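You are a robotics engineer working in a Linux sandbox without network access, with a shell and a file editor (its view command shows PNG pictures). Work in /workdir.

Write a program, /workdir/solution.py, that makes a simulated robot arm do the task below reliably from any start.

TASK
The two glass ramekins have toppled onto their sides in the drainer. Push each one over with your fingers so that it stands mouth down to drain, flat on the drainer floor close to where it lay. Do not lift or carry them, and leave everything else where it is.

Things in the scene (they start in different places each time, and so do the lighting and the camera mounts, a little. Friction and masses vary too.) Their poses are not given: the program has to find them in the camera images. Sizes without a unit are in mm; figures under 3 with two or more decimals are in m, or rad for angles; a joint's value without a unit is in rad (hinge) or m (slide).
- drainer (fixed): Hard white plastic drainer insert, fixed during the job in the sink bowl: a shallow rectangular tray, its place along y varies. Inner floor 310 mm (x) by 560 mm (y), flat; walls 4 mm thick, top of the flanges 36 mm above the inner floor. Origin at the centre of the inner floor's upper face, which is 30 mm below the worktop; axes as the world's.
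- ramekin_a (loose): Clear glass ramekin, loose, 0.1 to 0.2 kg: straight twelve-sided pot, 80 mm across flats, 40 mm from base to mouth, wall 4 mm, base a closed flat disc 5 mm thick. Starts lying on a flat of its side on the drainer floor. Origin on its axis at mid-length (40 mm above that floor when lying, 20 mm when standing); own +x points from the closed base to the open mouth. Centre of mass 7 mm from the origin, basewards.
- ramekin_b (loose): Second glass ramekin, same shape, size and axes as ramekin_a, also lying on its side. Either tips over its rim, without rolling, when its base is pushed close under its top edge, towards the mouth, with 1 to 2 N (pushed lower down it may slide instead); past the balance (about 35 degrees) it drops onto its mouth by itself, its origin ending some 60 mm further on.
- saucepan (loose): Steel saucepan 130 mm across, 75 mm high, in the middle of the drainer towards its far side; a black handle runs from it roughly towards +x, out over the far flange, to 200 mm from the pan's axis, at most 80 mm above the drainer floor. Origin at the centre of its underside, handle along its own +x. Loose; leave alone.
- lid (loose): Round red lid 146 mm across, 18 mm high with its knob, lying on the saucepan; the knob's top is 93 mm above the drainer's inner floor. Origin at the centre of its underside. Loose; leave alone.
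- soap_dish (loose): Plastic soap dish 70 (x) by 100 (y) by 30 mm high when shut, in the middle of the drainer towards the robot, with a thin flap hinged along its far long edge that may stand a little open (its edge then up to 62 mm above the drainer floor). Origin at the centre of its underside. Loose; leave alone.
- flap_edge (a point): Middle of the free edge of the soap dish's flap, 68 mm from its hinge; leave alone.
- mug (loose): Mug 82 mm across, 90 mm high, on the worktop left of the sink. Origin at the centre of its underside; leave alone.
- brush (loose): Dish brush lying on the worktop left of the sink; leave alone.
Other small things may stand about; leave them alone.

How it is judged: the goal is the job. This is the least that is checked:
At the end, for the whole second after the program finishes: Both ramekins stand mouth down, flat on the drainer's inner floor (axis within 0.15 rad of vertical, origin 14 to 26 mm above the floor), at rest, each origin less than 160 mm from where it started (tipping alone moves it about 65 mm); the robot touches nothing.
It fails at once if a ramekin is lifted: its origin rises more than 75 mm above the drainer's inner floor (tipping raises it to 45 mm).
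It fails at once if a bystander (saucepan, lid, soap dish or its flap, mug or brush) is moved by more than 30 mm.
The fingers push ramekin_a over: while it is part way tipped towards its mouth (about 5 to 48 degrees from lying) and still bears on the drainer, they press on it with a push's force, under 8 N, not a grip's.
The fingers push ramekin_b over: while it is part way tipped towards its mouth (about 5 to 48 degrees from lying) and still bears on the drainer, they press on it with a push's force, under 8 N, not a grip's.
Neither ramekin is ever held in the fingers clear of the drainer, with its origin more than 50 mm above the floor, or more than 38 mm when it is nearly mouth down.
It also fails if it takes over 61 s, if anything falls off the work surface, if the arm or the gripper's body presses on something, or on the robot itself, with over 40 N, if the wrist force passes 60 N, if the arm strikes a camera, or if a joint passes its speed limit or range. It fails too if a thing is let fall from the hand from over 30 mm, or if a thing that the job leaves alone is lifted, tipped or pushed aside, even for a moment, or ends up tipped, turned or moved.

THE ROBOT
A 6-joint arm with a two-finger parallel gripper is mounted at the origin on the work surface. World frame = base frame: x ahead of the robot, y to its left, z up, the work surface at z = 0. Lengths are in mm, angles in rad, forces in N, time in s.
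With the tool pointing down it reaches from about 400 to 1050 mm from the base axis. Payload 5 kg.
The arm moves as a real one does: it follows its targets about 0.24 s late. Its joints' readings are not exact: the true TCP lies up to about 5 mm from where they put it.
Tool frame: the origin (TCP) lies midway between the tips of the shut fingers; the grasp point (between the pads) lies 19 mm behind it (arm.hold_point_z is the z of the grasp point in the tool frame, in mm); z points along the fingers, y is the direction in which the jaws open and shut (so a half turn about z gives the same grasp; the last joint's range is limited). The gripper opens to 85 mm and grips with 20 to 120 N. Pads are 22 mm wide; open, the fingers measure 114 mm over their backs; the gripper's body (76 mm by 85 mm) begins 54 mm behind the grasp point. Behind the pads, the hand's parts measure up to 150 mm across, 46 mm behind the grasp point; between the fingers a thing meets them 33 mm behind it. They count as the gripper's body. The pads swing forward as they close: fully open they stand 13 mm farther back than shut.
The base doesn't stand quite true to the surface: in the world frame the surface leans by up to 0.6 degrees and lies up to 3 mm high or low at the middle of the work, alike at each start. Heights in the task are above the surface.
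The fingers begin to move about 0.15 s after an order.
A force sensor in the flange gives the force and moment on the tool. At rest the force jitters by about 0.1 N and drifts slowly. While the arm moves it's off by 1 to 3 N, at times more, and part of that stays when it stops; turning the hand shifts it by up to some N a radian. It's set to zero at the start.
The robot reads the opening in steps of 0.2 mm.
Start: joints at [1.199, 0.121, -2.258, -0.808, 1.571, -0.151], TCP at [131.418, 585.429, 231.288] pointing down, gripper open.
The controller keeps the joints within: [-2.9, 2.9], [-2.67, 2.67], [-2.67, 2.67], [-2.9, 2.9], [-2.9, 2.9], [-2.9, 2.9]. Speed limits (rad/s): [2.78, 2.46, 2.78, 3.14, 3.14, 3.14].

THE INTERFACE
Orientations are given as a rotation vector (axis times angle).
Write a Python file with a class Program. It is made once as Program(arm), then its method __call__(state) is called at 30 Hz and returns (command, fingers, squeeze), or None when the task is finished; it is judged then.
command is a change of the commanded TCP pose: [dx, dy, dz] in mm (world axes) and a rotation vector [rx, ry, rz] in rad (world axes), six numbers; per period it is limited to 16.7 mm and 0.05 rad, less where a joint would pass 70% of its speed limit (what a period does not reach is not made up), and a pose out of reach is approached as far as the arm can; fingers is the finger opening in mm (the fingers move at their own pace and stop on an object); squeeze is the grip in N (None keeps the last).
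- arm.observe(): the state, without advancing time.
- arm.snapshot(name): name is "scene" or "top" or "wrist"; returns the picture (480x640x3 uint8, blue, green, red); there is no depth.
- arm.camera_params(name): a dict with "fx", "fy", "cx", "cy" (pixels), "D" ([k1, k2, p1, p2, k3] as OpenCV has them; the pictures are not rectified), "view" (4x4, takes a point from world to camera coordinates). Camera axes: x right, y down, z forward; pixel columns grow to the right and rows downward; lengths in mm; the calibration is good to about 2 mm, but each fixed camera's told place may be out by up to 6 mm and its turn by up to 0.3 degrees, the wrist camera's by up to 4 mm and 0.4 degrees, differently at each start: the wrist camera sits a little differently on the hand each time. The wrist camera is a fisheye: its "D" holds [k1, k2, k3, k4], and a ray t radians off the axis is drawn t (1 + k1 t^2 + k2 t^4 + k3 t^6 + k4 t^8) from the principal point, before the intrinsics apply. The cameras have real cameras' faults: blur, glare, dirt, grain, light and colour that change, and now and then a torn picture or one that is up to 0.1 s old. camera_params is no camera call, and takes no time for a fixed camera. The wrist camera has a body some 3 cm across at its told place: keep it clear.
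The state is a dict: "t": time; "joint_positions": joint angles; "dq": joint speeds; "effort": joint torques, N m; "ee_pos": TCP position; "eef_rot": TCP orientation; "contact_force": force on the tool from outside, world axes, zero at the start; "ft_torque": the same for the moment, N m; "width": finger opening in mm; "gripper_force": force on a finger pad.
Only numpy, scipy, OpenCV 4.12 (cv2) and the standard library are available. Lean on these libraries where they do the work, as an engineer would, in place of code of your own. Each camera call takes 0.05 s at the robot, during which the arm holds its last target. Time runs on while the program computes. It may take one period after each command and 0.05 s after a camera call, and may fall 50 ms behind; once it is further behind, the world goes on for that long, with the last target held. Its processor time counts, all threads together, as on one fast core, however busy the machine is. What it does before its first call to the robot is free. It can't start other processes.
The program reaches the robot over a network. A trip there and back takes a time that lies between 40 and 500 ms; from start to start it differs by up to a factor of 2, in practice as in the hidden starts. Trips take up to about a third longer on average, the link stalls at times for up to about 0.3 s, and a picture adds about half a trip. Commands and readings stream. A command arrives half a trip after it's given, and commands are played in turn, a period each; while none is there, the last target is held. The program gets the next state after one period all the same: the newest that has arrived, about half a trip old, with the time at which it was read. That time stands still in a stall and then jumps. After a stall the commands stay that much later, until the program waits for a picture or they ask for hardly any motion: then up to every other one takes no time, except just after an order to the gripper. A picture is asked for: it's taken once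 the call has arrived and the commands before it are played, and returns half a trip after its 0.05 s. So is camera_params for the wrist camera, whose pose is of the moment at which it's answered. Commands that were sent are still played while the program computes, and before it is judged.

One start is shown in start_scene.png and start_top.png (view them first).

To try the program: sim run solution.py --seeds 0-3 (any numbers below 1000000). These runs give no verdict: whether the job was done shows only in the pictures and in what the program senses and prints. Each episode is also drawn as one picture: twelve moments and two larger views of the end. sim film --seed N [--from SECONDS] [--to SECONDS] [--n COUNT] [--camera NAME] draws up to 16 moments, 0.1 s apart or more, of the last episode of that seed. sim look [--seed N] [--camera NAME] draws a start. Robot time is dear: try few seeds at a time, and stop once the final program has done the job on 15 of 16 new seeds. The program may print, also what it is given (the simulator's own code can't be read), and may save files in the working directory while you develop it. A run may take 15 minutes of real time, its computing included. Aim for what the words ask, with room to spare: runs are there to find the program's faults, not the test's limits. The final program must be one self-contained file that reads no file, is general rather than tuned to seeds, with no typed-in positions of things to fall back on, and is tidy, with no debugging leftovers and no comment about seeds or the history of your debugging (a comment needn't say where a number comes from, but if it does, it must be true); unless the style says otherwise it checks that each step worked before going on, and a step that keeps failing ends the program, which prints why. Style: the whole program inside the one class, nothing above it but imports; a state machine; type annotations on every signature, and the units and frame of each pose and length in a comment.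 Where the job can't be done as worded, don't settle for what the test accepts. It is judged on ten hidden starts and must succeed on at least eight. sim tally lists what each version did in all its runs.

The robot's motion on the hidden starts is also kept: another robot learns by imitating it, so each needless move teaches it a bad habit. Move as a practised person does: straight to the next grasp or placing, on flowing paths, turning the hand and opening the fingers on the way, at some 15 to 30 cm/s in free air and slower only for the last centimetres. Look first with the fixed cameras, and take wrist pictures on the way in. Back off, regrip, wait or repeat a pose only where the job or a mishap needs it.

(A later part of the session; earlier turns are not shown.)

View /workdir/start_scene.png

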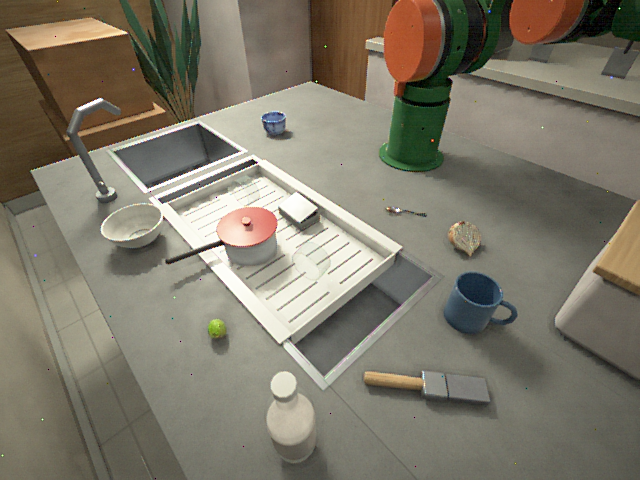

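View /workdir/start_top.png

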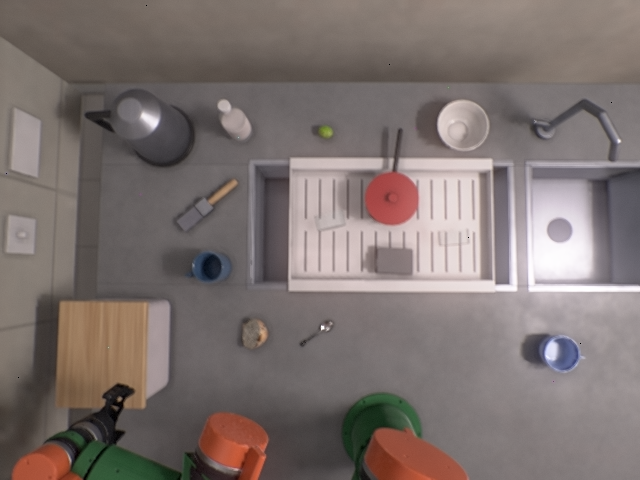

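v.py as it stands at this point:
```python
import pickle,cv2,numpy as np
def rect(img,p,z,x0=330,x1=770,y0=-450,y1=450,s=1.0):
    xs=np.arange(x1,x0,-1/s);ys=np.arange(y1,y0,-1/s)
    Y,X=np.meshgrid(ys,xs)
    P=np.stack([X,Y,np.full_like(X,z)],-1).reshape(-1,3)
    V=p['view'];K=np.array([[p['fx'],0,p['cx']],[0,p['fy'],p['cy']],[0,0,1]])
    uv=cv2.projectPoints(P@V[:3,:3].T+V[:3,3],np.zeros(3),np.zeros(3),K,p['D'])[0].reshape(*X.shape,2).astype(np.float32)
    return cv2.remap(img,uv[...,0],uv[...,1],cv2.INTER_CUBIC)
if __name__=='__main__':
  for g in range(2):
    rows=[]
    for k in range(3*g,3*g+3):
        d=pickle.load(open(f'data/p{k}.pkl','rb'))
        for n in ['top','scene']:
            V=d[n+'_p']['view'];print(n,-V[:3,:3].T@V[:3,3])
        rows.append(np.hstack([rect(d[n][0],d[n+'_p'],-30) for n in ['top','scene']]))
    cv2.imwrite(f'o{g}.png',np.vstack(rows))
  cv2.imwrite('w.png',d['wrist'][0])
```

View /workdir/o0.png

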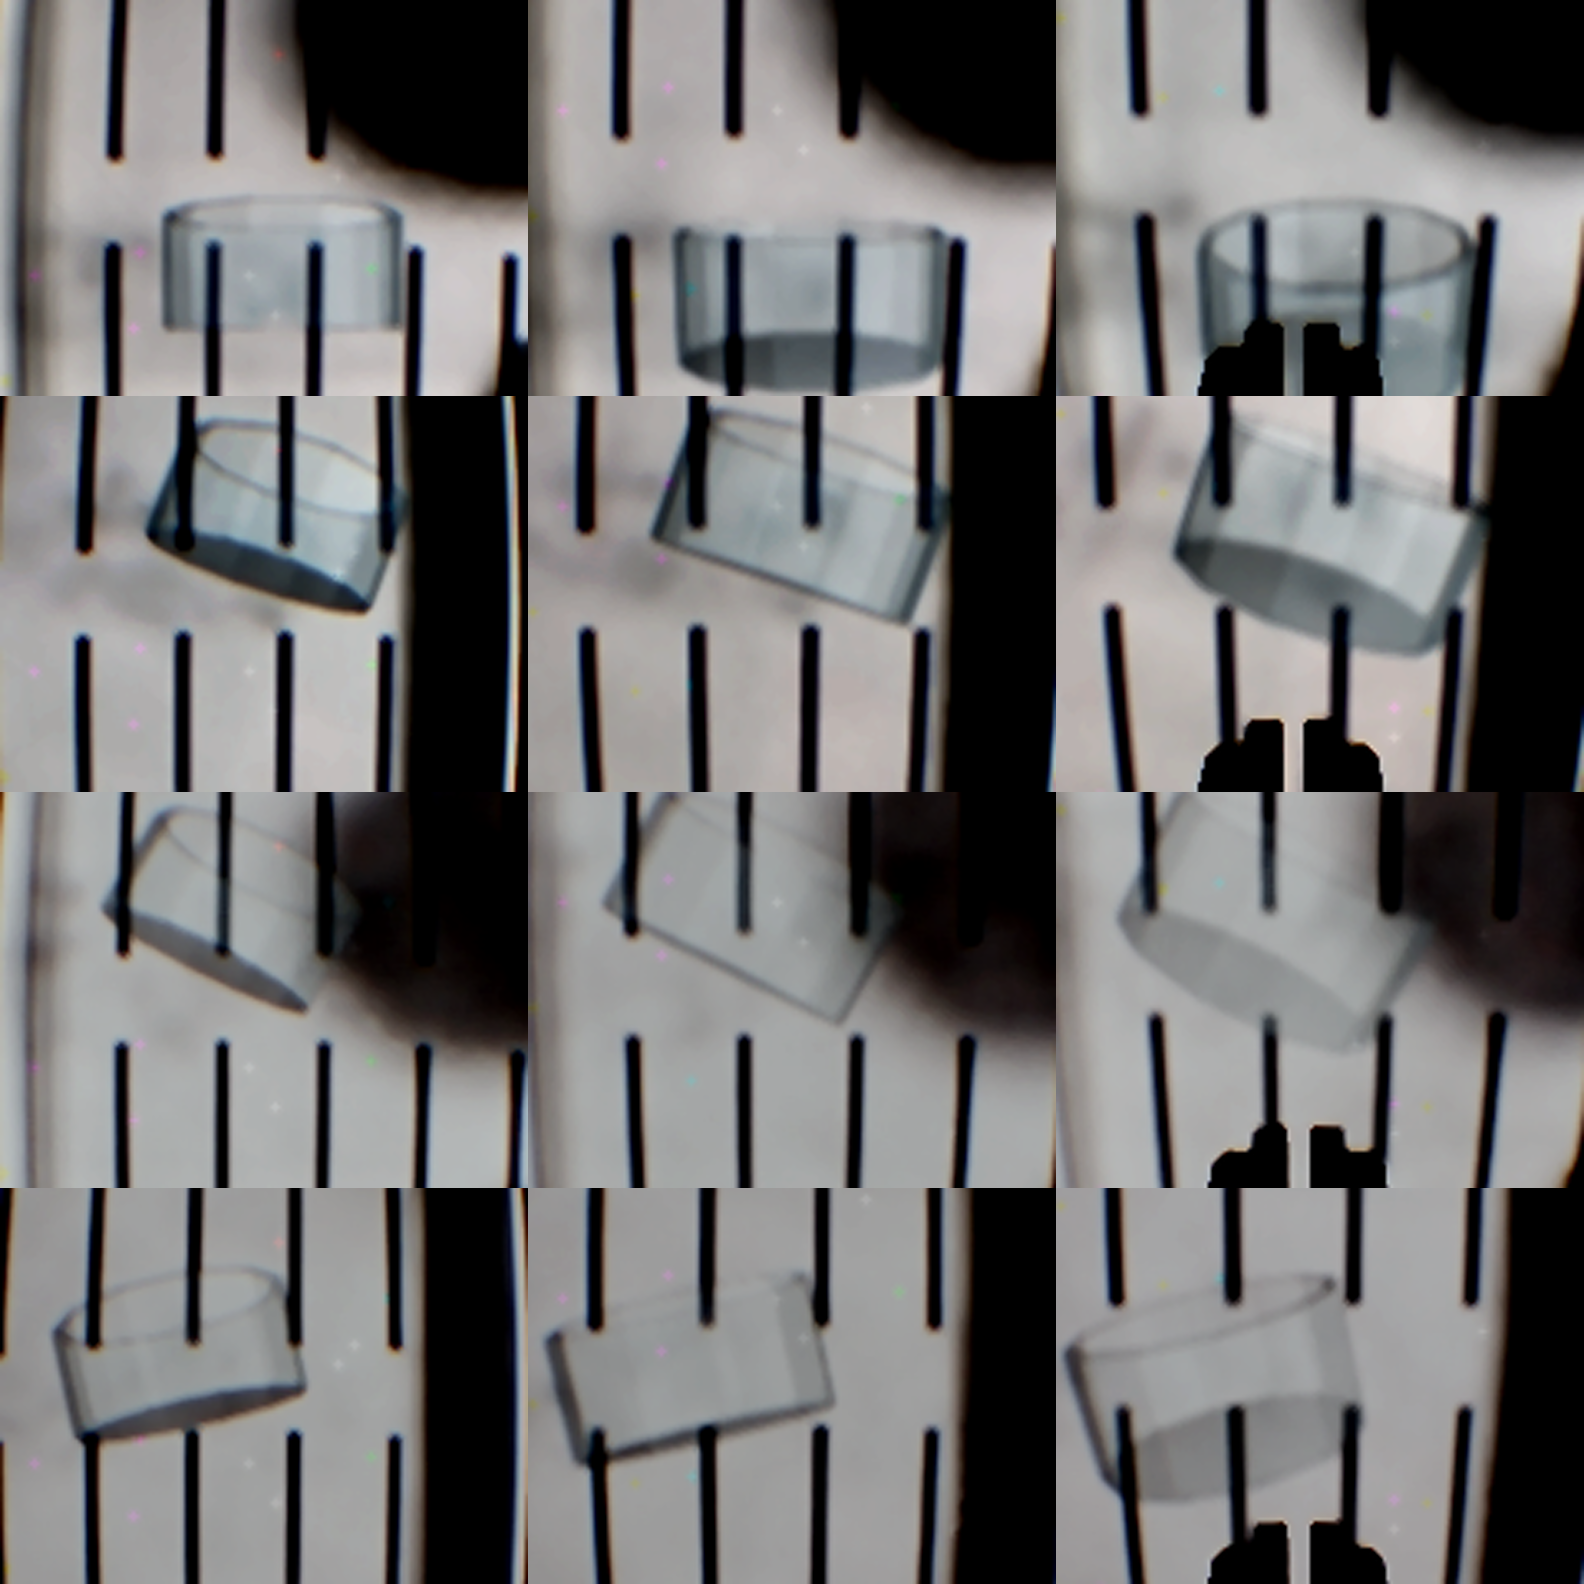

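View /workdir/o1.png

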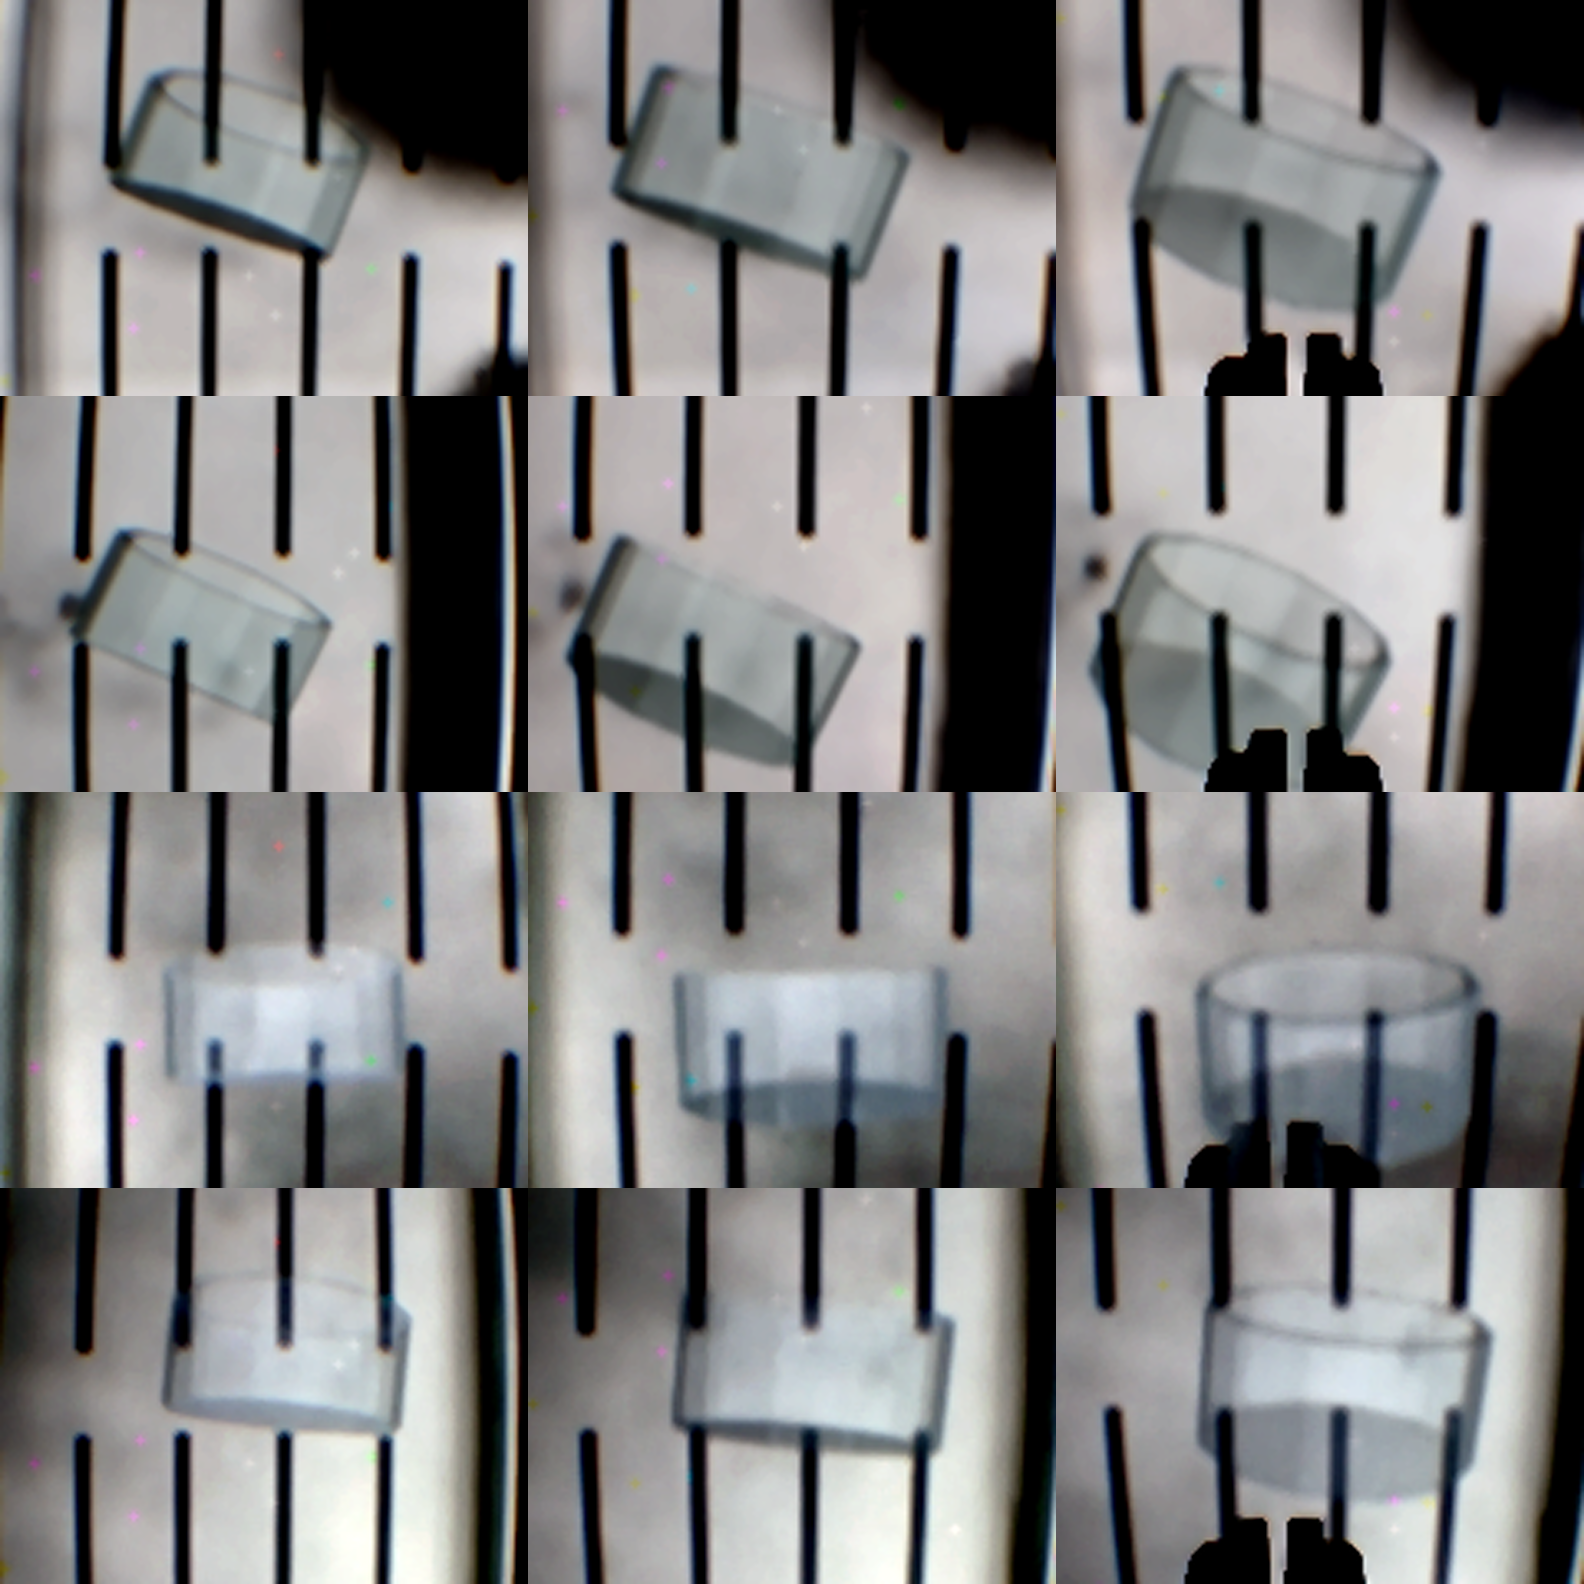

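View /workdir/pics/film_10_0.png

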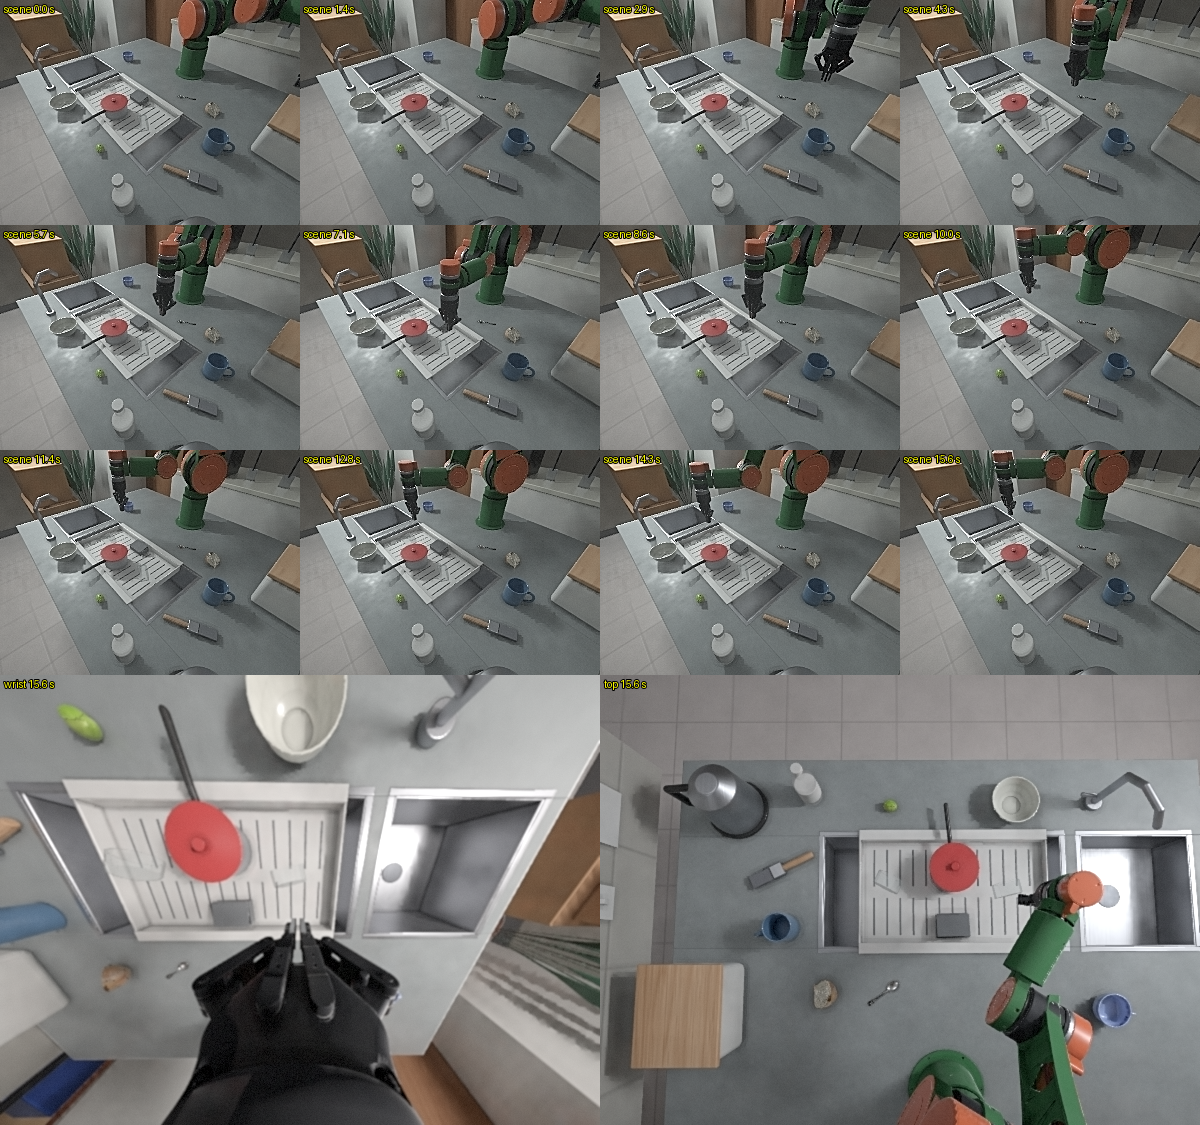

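```bash
cd /workdir; cat > v4.py <<'E'
import pickle,cv2,numpy as np,sys
from v import rect
from scipy.spatial.transform import Rotation as R
np.set_printoptions(precision=2,suppress=True)
rows=[]
for k in range(6):
    d=pickle.load(open(f'data/p{k}.pkl','rb'))
    L=np.log(rect(d['top'][0].astype(np.float32),d['top_p'],10,400,760,-380,380,.75).clip(0)+5)
    g=cv2.GaussianBlur(L.mean(2),(0,0),1);c=cv2.GaussianBlur(L[...,1]*.7+.3*L[...,0]-L[...,2],(0,0),1.5)
    a=g-cv2.GaussianBlur(g,(0,0),4)
    rows.append(np.hstack([a*3000+128,(c-np.median(c[60:200,150:420]))*3000+128,(g-np.median(g[60:200,150:420]))*600+128]).clip(0,255))
cv2.imwrite('o0.png',np.vstack(rows))
for k in range(4):
    d=pickle.load(open(f'd2/p{k}.pkl','rb'))
    for p,s in [(d['wrist_p'],d['state'])]+[w[1:] for w in d['w'][::2]]:
        T=np.eye(4);T[:3,:3]=R.from_rotvec(s['eef_rot']).as_matrix();T[:3,3]=s['ee_pos']
        M=np.linalg.inv(p['view']@T);print(k,M[:3,3],R.from_matrix(M[:3,:3]).as_euler('xyz',degrees=True))
E
python3 v4.py
```

View /workdir/o0.png

```text
0 [  78.67    3.66 -143.27] [-17.66  -0.04  89.95]
0 [  78.66    3.65 -143.28] [-17.66  -0.04  89.95]
0 [  78.67    3.66 -143.27] [-17.66  -0.04  89.95]
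0 [  78.67    3.66 -143.28] [-17.66  -0.04  89.95]
1 [  78.66    3.65 -143.26] [-17.66  -0.04  89.95]
1 [  78.66    3.66 -143.26] [-17.66  -0.04  89.95]
1 [  78.68    3.65 -143.35] [-17.66  -0.04  89.95]
1 [  78.66    3.65 -143.27] [-17.66  -0.04  89.95]
2 [  78.66    3.66 -143.27] [-17.66  -0.04  89.95]
2 [  78.67    3.66 -143.28] [-17.66  -0.04  89.95]
2 [  78.66    3.66 -143.32] [-17.66  -0.04  89.95]
2 [  78.67    3.66 -143.28] [-17.66  -0.04  89.95]
3 [  78.66    3.66 -143.27] [-17.66  -0.04  89.95]
3 [  78.66    3.66 -143.27] [-17.66  -0.04  89.95]
3 [  78.67    3.65 -143.38] [-17.65  -0.04  89.95]
3 [  78.67    3.66 -143.32] [-17.66  -0.04  89.95]
[ WARN:0@0.529] global loadsave.cpp:1063 imwrite_ Unsupported depth image for selected encoder is fallbacked to CV_8U.
```

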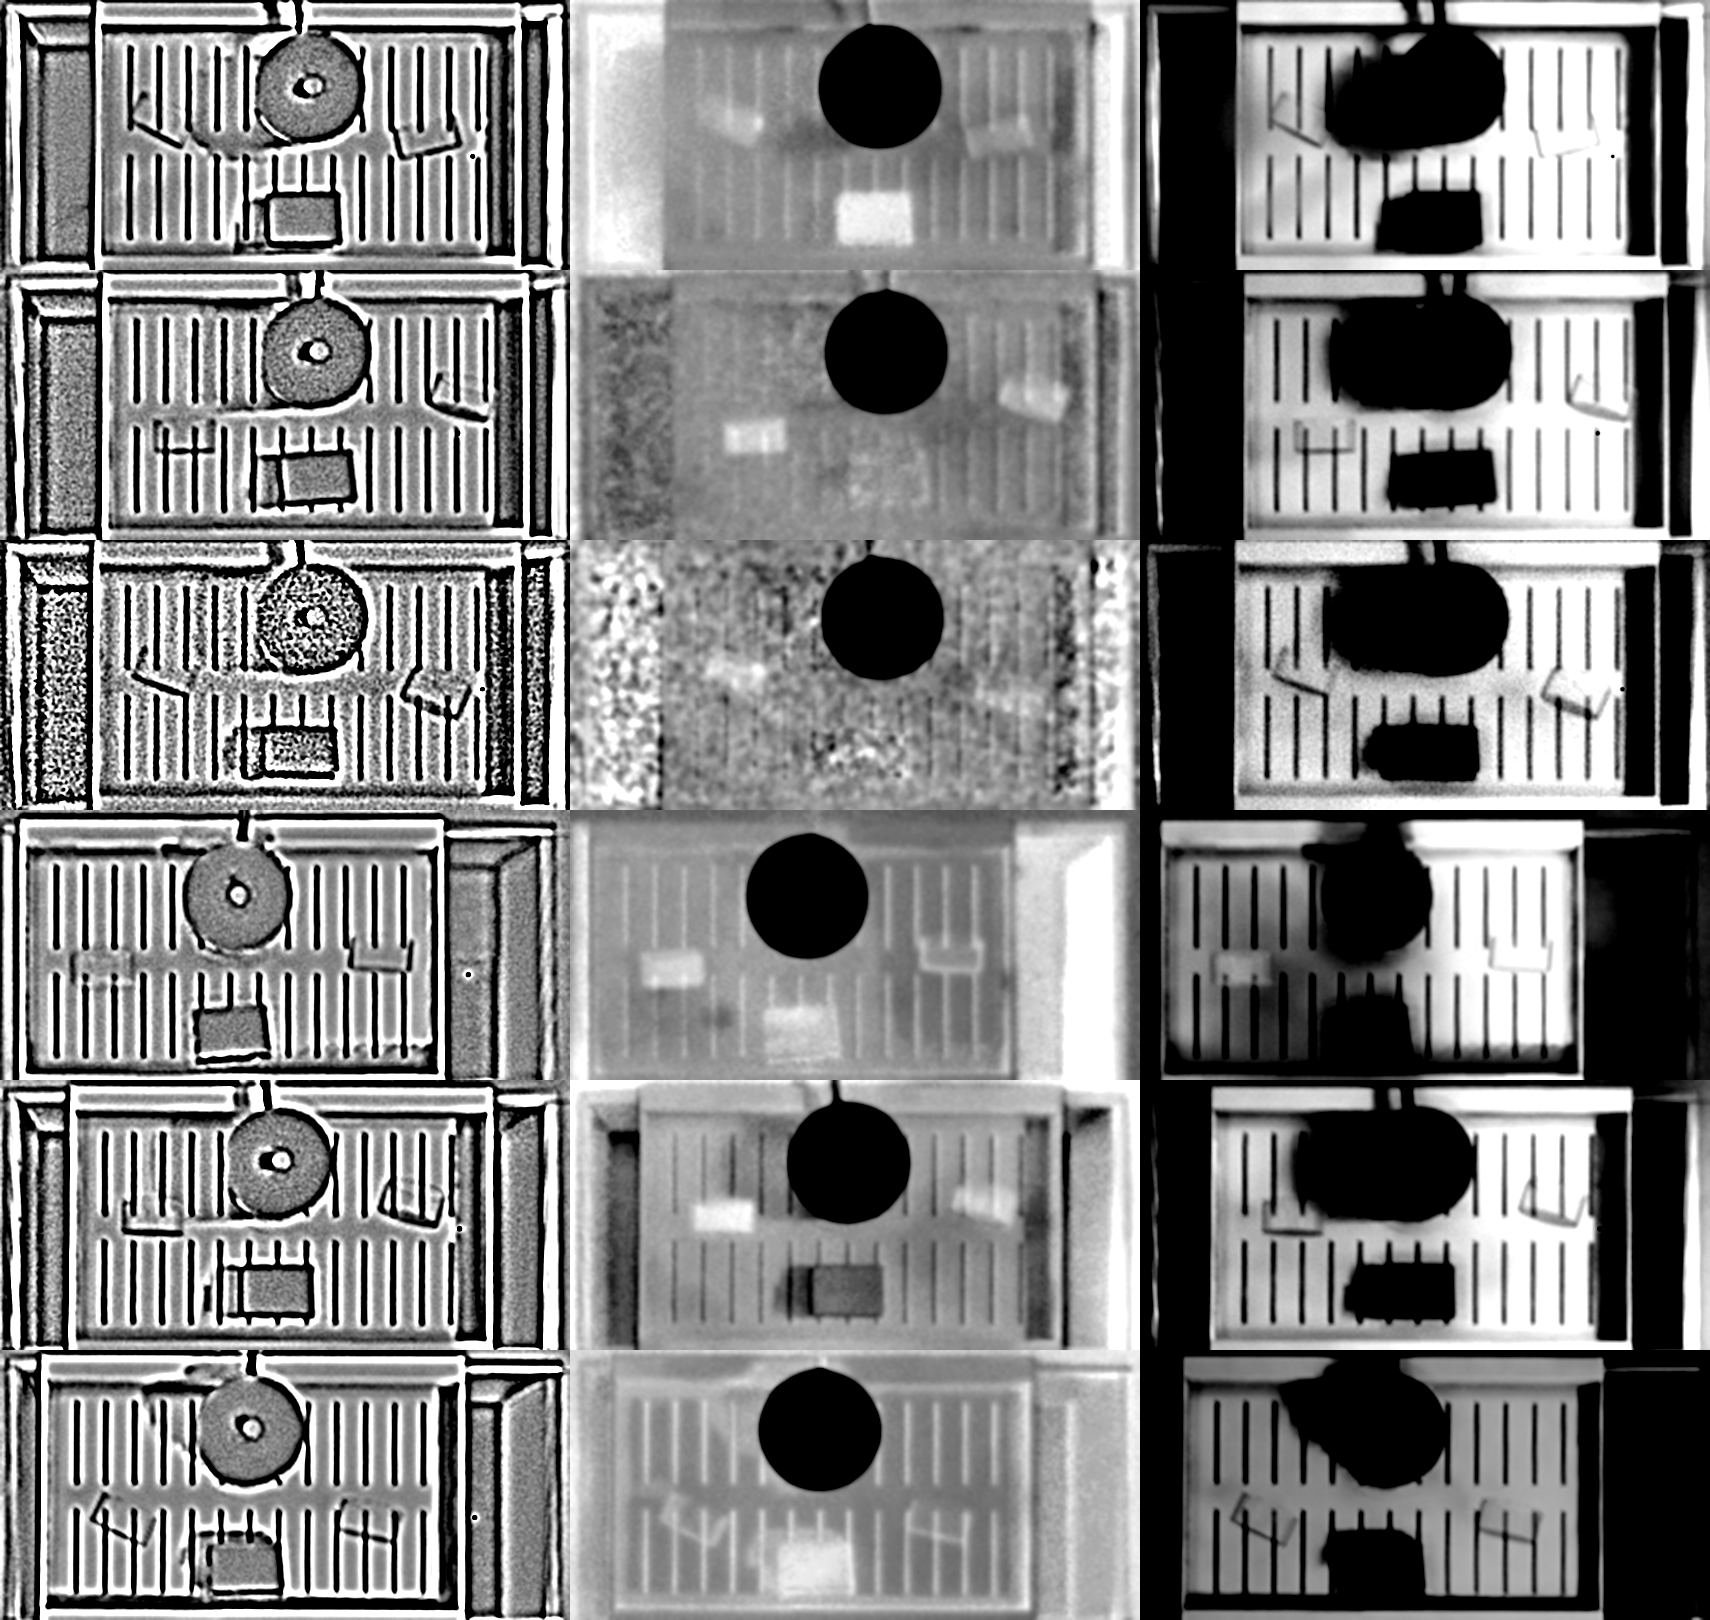

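```bash
cd /workdir; cat > v5.py <<'E'
import pickle,cv2,numpy as np,sys
np.set_printoptions(precision=2,suppress=True,linewidth=200)
def rect(img,p,z,x0,x1,y0,y1,s,fish):
    X,Y=np.meshgrid(np.arange(x0,x1,s),np.arange(y0,y1,s),indexing='ij')
    P=np.stack([X,Y,np.full_like(X,z)],-1).reshape(-1,1,3).astype(float)
    V=p['view'];K=np.array([[p['fx'],0,p['cx']],[0,p['fy'],p['cy']],[0,0,1]])
    f=cv2.fisheye.projectPoints if fish else cv2.projectPoints
    uv=f(P@V[:3,:3].T+V[:3,3],np.zeros(3),np.zeros(3),K,p['D'])[0].reshape(*X.shape,2).astype(np.float32)
    return cv2.remap(img,uv[...,0],uv[...,1],cv2.INTER_LINEAR)
def slots(img,p,y0,y1,fish):
    g=np.log(rect(img.astype(np.float32),p,-30,400,760,y0,y1,1.,fish).mean(2)+3)
    b=cv2.morphologyEx(g,cv2.MORPH_BLACKHAT,np.ones((1,15)))
    m=(b>.15).astype(np.uint8);m=cv2.morphologyEx(m,cv2.MORPH_OPEN,np.ones((15,1)))
    n,l,st,c=cv2.connectedComponentsWithStats(m)
    k=[i for i in range(1,n) if 100<st[i,3]<125 and st[i,2]<10]
    return np.array([[c[i,1]+400,c[i,0]+y0,st[i,3],b[l==i].max()] for i in k])
if __name__=='__main__':
 for k in range(4):
    d=pickle.load(open(f'd2/p{k}.pkl','rb'))
    V=[(d['top'][0],d['top_p'],-400,400,0)]+[(cv2.medianBlur(w[0][0],3),w[1],w[2]['ee_pos'][1]-150,w[2]['ee_pos'][1]+150,1) for w in d['w']]
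    for v in V:
        s=slots(*v);C=np.linalg.inv(v[1]['view'])[:3,3];o=[]
        for r in (s[s[:,0]<580],s[s[:,0]>580]):
            if len(r)<3: continue
            i=np.round((r[:,1]-r[:,1].min())/40);a=np.polyfit(i,r[:,1],1)
            o+=[len(r),r[:,0].mean(),r[:,2].mean(),a[0],a[1]%40,(C[2]+30)*(1-40/a[0])]
        print(k,np.array(o),s[:,3].mean().round(2))
E
python3 v5.py
```

```text
0 [  8.   494.95 114.12  40.07  39.33   2.25   7.   646.74 113.29  40.03  39.55   0.79] 0.45
0 [  5.   490.25 115.2   39.8    4.85  -1.64   5.   640.33 113.4   39.54   4.14  -3.81] 0.58
0 [  4.   492.86 115.25  39.72   6.38  -1.98   5.   641.93 113.    39.31   6.29  -5.  ] 0.55
0 [  5.   644.27 114.2   39.6    5.96  -2.65] 0.92
0 [  5.   493.74 115.4   40.     6.49   0.04   5.   645.54 115.    39.85   5.39  -1.23] 0.57
0 [  5.   495.09 116.4   39.7    8.35  -2.17   4.   644.74 113.5   39.44   7.06  -4.02] 0.57
0 [  5.   646.66 114.4   39.75   6.44  -1.67] 0.53
1 [  8.   497.79 114.12  39.99   9.98  -0.42   7.   651.96 112.43  39.93   9.94  -2.11] 0.37
1 [  5.   489.59 114.    39.73   9.27  -2.16   5.   641.03 112.    39.42   8.94  -4.77] 0.52
1 [  4.   491.93 114.25  39.56  10.46  -3.2    5.   641.14 112.6   39.34  10.43  -4.8 ] 0.52
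1 [  5.   642.46 112.8   39.55  10.09  -3.03] 0.54
1 [  5.   491.03 114.4   40.03  10.22   0.26   5.   642.91 114.2   39.77   9.73  -1.85] 0.55
1 [  5.   491.54 115.6   39.64  12.24  -2.61   6.   643.5  111.67  38.99  13.88  -7.37] 0.51
1 [  3.   498.68 103.67  39.87  11.27  -0.87   5.   643.63 113.6   39.69  10.71  -2.09] 0.51
2 [ 10.   499.09 114.6   40.15  10.63   4.68   8.   650.41 115.    40.09  10.87   2.74] 0.45
2 [  5.   490.19 114.    39.5   12.3   -4.12   5.   637.61 114.4   39.29  10.91  -5.82] 0.57
2 [  5.   490.76 115.6   39.39  14.14  -4.39   4.   639.71 112.25  38.99  13.64  -7.4 ] 0.56
2 [  5.   641.27 113.6   39.27  13.7   -4.89] 0.53
2 [  5.   490.8  115.4   39.76  13.13  -1.98   5.   640.74 114.2   39.57  11.75  -3.49] 0.58
2 [  5.   492.94 116.4   39.21  16.36  -5.74   5.   640.27 112.6   39.03  15.03  -7.06] 0.59
2 [  3.   497.22 111.    39.42  15.48  -3.86   5.   642.76 113.6   39.27  14.45  -4.92] 0.57
3 [  8.   489.01 113.62  39.89  32.09  -3.45   9.   638.65 111.44  39.86  32.41  -4.42] 0.35
3 [  3.   490.42 114.67  39.53  26.86  -3.83   5.   637.15 112.4   39.29  26.37  -5.82] 0.55
3 [  3.   491.74 114.67  39.38  28.73  -4.49   5.   638.17 113.2   39.13  28.61  -6.3 ] 0.54
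3 [  5.   641.55 114.    39.36  28.63  -4.31] 0.61
3 [  5.   492.76 115.6   39.94  28.4   -0.49   5.   641.27 115.8   39.8   27.78  -1.63] 0.54
3 [  5.   493.51 113.8   39.5   30.71  -3.6    5.   640.61 113.6   39.18  30.48  -5.92] 0.53
3 [  5.   642.65 114.    39.44  29.58  -3.77] 0.53
```

```bash
cd /workdir; cat > vis.py <<'E'
import cv2, numpy as np
from typing import NamedTuple
from scipy.spatial.transform import Rotation
class Vis:
    FLOOR_Z=-30.0
    class Map(NamedTuple):
        eye: np.ndarray
        corner: np.ndarray
        step: float
        log: np.ndarray
    class Cues(NamedTuple):
        map: object
        dark: np.ndarray
        tint: np.ndarray
        valid: np.ndarray
    def _map(self,picture,camera,fisheye,centre,half,step,z):
        corner=np.array([centre[0]-half[0],centre[1]-half[1],z])
        view=camera['view']
        to_ray=view[:3]@np.array([[0,step,corner[0]],[step,0,corner[1]],[0,0,z],[0,0,1]])
        K=np.array([[camera['fx'],0,camera['cx']],[0,camera['fy'],camera['cy']],[0,0,1]])
        lens=cv2.fisheye if fisheye else cv2
        size=(int(2*half[1]/step)+1,int(2*half[0]/step)+1)
        u,v=lens.initUndistortRectifyMap(K,camera['D'],np.linalg.inv(to_ray),np.eye(3),size,cv2.CV_32FC1)
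        im=cv2.remap(picture.astype(np.float32),u,v,cv2.INTER_LINEAR)
        return self.Map(np.linalg.inv(view)[:3,3],corner,step,np.log(im+5))
    def _slots(self,m):
        g=cv2.blur(m.log.mean(2),(1,5))
        return cv2.morphologyEx(g,cv2.MORPH_BLACKHAT,np.ones((1,int(8/m.step)*2+1)))
    def _drainer(self,m):
        s=np.minimum(self._slots(m),.3)
        x=np.arange(-150,150.1,m.step);y=np.arange(-260,260.1,m.step)
        t=np.outer(np.abs(np.abs(x)-75)<56,np.exp(-.5*(((y+20)%40-20)/2.5)**2)).astype(np.float32)
        r=cv2.matchTemplate(s,t,cv2.TM_CCOEFF_NORMED)
        _,sc,_,(c,ro)=cv2.minMaxLoc(r)
        return m.corner[:2]+np.array([ro,c])*m.step+[150,260],sc
    def _floor(self,m):
        s=self._slots(m)
        prof=np.minimum(s,.5).mean(0); prof=(prof-prof.mean())*np.hanning(len(prof))
        y=np.arange(len(prof))*m.step
        p=np.arange(37.5,42.5,.02)
        pw=sum(np.abs(np.exp(2j*np.pi*h*y/p[:,None])@prof)**2 for h in (1,2,3))
        return m.eye[2]-(m.eye[2]-m.corner[2])*40/p[pw.argmax()]
    @staticmethod
    def _smooth(a,w,s):
        return cv2.GaussianBlur(a*w,(0,0),s)/(cv2.GaussianBlur(w,(0,0),s)+1e-3)
    def _cues(self,m,blur):
        g=m.log.mean(2); tint=m.log@np.float32([.3,.7,-1])
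        s=self._slots(m)
        slot=(s>.4*np.percentile(s,96)).astype(np.uint8)
        slot=cv2.morphologyEx(slot,cv2.MORPH_OPEN,np.ones((int(10/m.step),1)))
        other=(g<np.percentile(g,70)-.7)|(np.abs(cv2.blur(tint,(3,3))-np.median(tint))>.15)
        r=int(round(1.5*blur/m.step))
        bad=cv2.dilate(slot|other,cv2.getStructuringElement(cv2.MORPH_ELLIPSE,(2*r+1,2*r+1)))
        w=(1-bad).astype(np.float32)
        f=self._smooth(g,w,blur/m.step*.6)
        f=np.where(w>0,f,self._smooth(g,w,4/m.step)).astype(np.float32)
        d=self._smooth(f,w,self.S/m.step)-f
        t=self._smooth(tint,w,blur/m.step)-self._smooth(tint,w,self.S2/m.step)
        out=[]
        for a in (d,t):
            n=1.5*np.median(np.abs(a[w>0]))
            loc=np.sqrt(self._smooth(a*a,w,self.S3/m.step)+(self.N*n)**2)
            out.append((a/loc*w).astype(np.float32))
        return self.Cues(m,*out,w)
    S=5.;S2=20.;S3=10.;N=2.
    ang=(np.arange(12)+.5)*np.pi/6
    RING=np.stack([np.zeros(12),np.cos(ang),np.sin(ang)],1)/np.cos(np.pi/12)
    def _layers(self,m,pos,rot,half=90):
        n=int(half/m.step)
        def flat(p):
            p=p-m.eye
            return ((m.eye+p*((m.corner[2]-m.eye[2])/p[...,2:])-m.corner)/m.step)[...,1::-1]
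        o=np.round(flat(pos)).astype(int)-n
        rings=np.array([self.RING*r+[x,0,0] for r,x in ((40,-20),(40,20),(36,-15),(36,20))])
        px=np.round((flat(rings@rot.T+pos)-o)*2*16+8).astype(np.int32)
        nor=(self.RING+np.roll(self.RING,-1,0))@rot.T/2
        L=np.zeros((6,4*n+2,4*n+2),np.uint8)
        facing=nor@(m.eye-pos)
        for k,(a,b,front) in enumerate(((0,1,facing>40),(2,3,facing<36))):
            for i in np.flatnonzero(front):
                j=(i+1)%12
                q=px[[a,a,b,b],[i,j,j,i]]
                cv2.fillConvexPoly(L[k],q,255,shift=4)
                cv2.fillConvexPoly(L[4+k],q,int(255*(1-abs(nor[i,2]))),shift=4)
        cv2.fillConvexPoly(L[2],px[0],255,shift=4)
        cv2.fillPoly(L[3],[px[1],px[3]],255,shift=4)
        return o,np.array([cv2.resize(l,(2*n+1,2*n+1),interpolation=cv2.INTER_AREA) for l in L],np.float32)/255
    WD=np.float32([.1,.1,1,1,.7,.3]);WT=np.float32([1,.5,.5,.5,0,0])
    def _match(self,c,pos,rot,reach,blur):
        m=c.map
        o,L=self._layers(m,pos,rot)
        n=int(reach/m.step)+1;N=L.shape[1]
        tot=0;parts=[]
        for cue,W,s1,s2 in ((c.dark,self.WD,1,self.S),(c.tint,self.WT,1.4,self.S2)):
            t=np.tensordot(W,L,1)
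            t=cv2.GaussianBlur(t,(0,0),s1*blur/m.step)-cv2.GaussianBlur(t,(0,0),s2/m.step)
            ctr=(float(o[0]+(N-1)/2),float(o[1]+(N-1)/2))
            I=cv2.getRectSubPix(cue,(N+2*n,N+2*n),ctr);Wv=cv2.getRectSubPix(c.valid,(N+2*n,N+2*n),ctr)
            r=cv2.matchTemplate(I,t,cv2.TM_CCORR)/np.sqrt(cv2.matchTemplate(Wv,t*t,cv2.TM_CCORR)+.3*(t*t).sum())*m.step
            parts.append(r)
        tot=parts[0]+self.TW*parts[1]
        _,sc,_,(cc,ro)=cv2.minMaxLoc(tot)
        k=(pos[2]-m.eye[2])/(m.corner[2]-m.eye[2])
        return sc,pos+np.array([ro-n,cc-n,0])*m.step*k,(parts[0][ro,cc],parts[1][ro,cc]),tot
    TW=.6
def rz(y): return Rotation.from_euler('z',y).as_matrix()
E
cat > t1.py <<'E'
import pickle,time,glob
from vis import *
np.set_printoptions(precision=1,suppress=True,linewidth=200)
cv2.setNumThreads(1)
V=Vis();rows=[]
def draw(c,res):
    ims=[cv2.cvtColor(np.clip(a*60+128,0,255).astype(np.uint8),cv2.COLOR_GRAY2BGR) for a in (-c.dark,c.tint)]
    e=ims[0].copy();o,L=V._layers(c.map,res[1],rz(res[2]))
    for l,col in ((L[2],(0,0,255)),(L[3],(0,255,0))):
        yy,xx=np.nonzero(l>.3);ok=(yy+o[1]<e.shape[0])&(xx+o[0]<e.shape[1]);e[(yy+o[1])[ok],(xx+o[0])[ok]]=col
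    return cv2.resize(np.hstack([i[::-1,::-1] for i in ims+[e]]),(840,280))
def search(c,p,reach,blur):
    rs=[]
    for y in np.radians(np.arange(-180,180,10)):
        s,q,pp,_=V._match(c,p,rz(y),reach,blur);rs.append((s,q,y,pp))
    rs.sort(key=lambda r:-r[0]);b=rs[0]
    alt=max([r[0] for r in rs if np.cos(r[2]-b[2])<-.8]);oth=max([r[0] for r in rs if abs(np.cos(r[2]-b[2]))<.8])
    return b,alt,oth
if __name__=='__main__':
  for k in range(6):
    d=pickle.load(open(f'data/p{k}.pkl','rb'));im=np.mean(d['top'][:2],0)
    t=time.time();ctr,sc=V._drainer(V._map(im,d['top_p'],0,(650,0),(350,550),2.,-30));print(ctr,round(sc,2),time.time()-t)
    r=[]
    for sg in (1,-1):
        t=time.time();p=np.r_[ctr+[0,sg*170],10]
        c=V._cues(V._map(im,d['top_p'],0,p,(145,120),2.,-30),2.5)
        b,alt,oth=search(c,p,75,2.5);print('  ',round(b[0],1),b[1][:2]-ctr,np.degrees(b[2]).round(),np.array(b[3]),np.array([alt,oth]),round(time.time()-t,2))
        r.append(draw(c,b))
    rows.append(np.hstack(r))
  cv2.imwrite('o0.png',np.vstack(rows))
E
python3 t1.py
```

View /workdir/o0.png

```text
[574. -30.] 0.8 0.014603137969970703
   54.5 [ 25.1 195.1] -30.0 [25.  49.2] [41.  23.1] 0.15
   38.0 [   3.9 -160.3] 10.0 [22.1 26.6] [32.3 23.8] 0.15
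[570. -40.] 0.81 0.010263919830322266
   59.2 [-31.  173.9] 0.0 [25.6 56. ] [47.5 22.7] 0.15
   53.7 [  19.4 -197.1] -20.0 [25.7 46.7] [31.1 31.1] 0.15
[574. -28.] 0.79 0.009020566940307617
   52.4 [  9.7 187.4] -20.0 [31.8 34.3] [35.2 20.2] 0.14
   40.5 [ -19.4 -171.9] -20.0 [25.1 25.6] [24.3 23.9] 0.14
[564.  72.] 0.82 0.007300138473510742
   43.2 [-21.3 171.9] 0.0 [ 5.7 62.5] [38.6 31. ] 0.14
   38.6 [   1.9 -201. ] 0.0 [17.3 35.6] [31.2 22.1] 0.14
[566.   6.] 0.76 0.007977962493896484
   61.3 [  9.7 170. ] 0.0 [29.5 53. ] [43.1 26.9] 0.15
   48.4 [  29.  -173.9] -20.0 [29.3 31.7] [32.  28.3] 0.15
[568.  44.] 0.8 0.00808858871459961
   31.7 [-34.8 171.9] -30.0 [18.8 21.4] [26.  16.5] 0.15
   27.9 [ -36.8 -154.5] -10.0 [16.8 18.5] [17.7 19.1] 0.15
```

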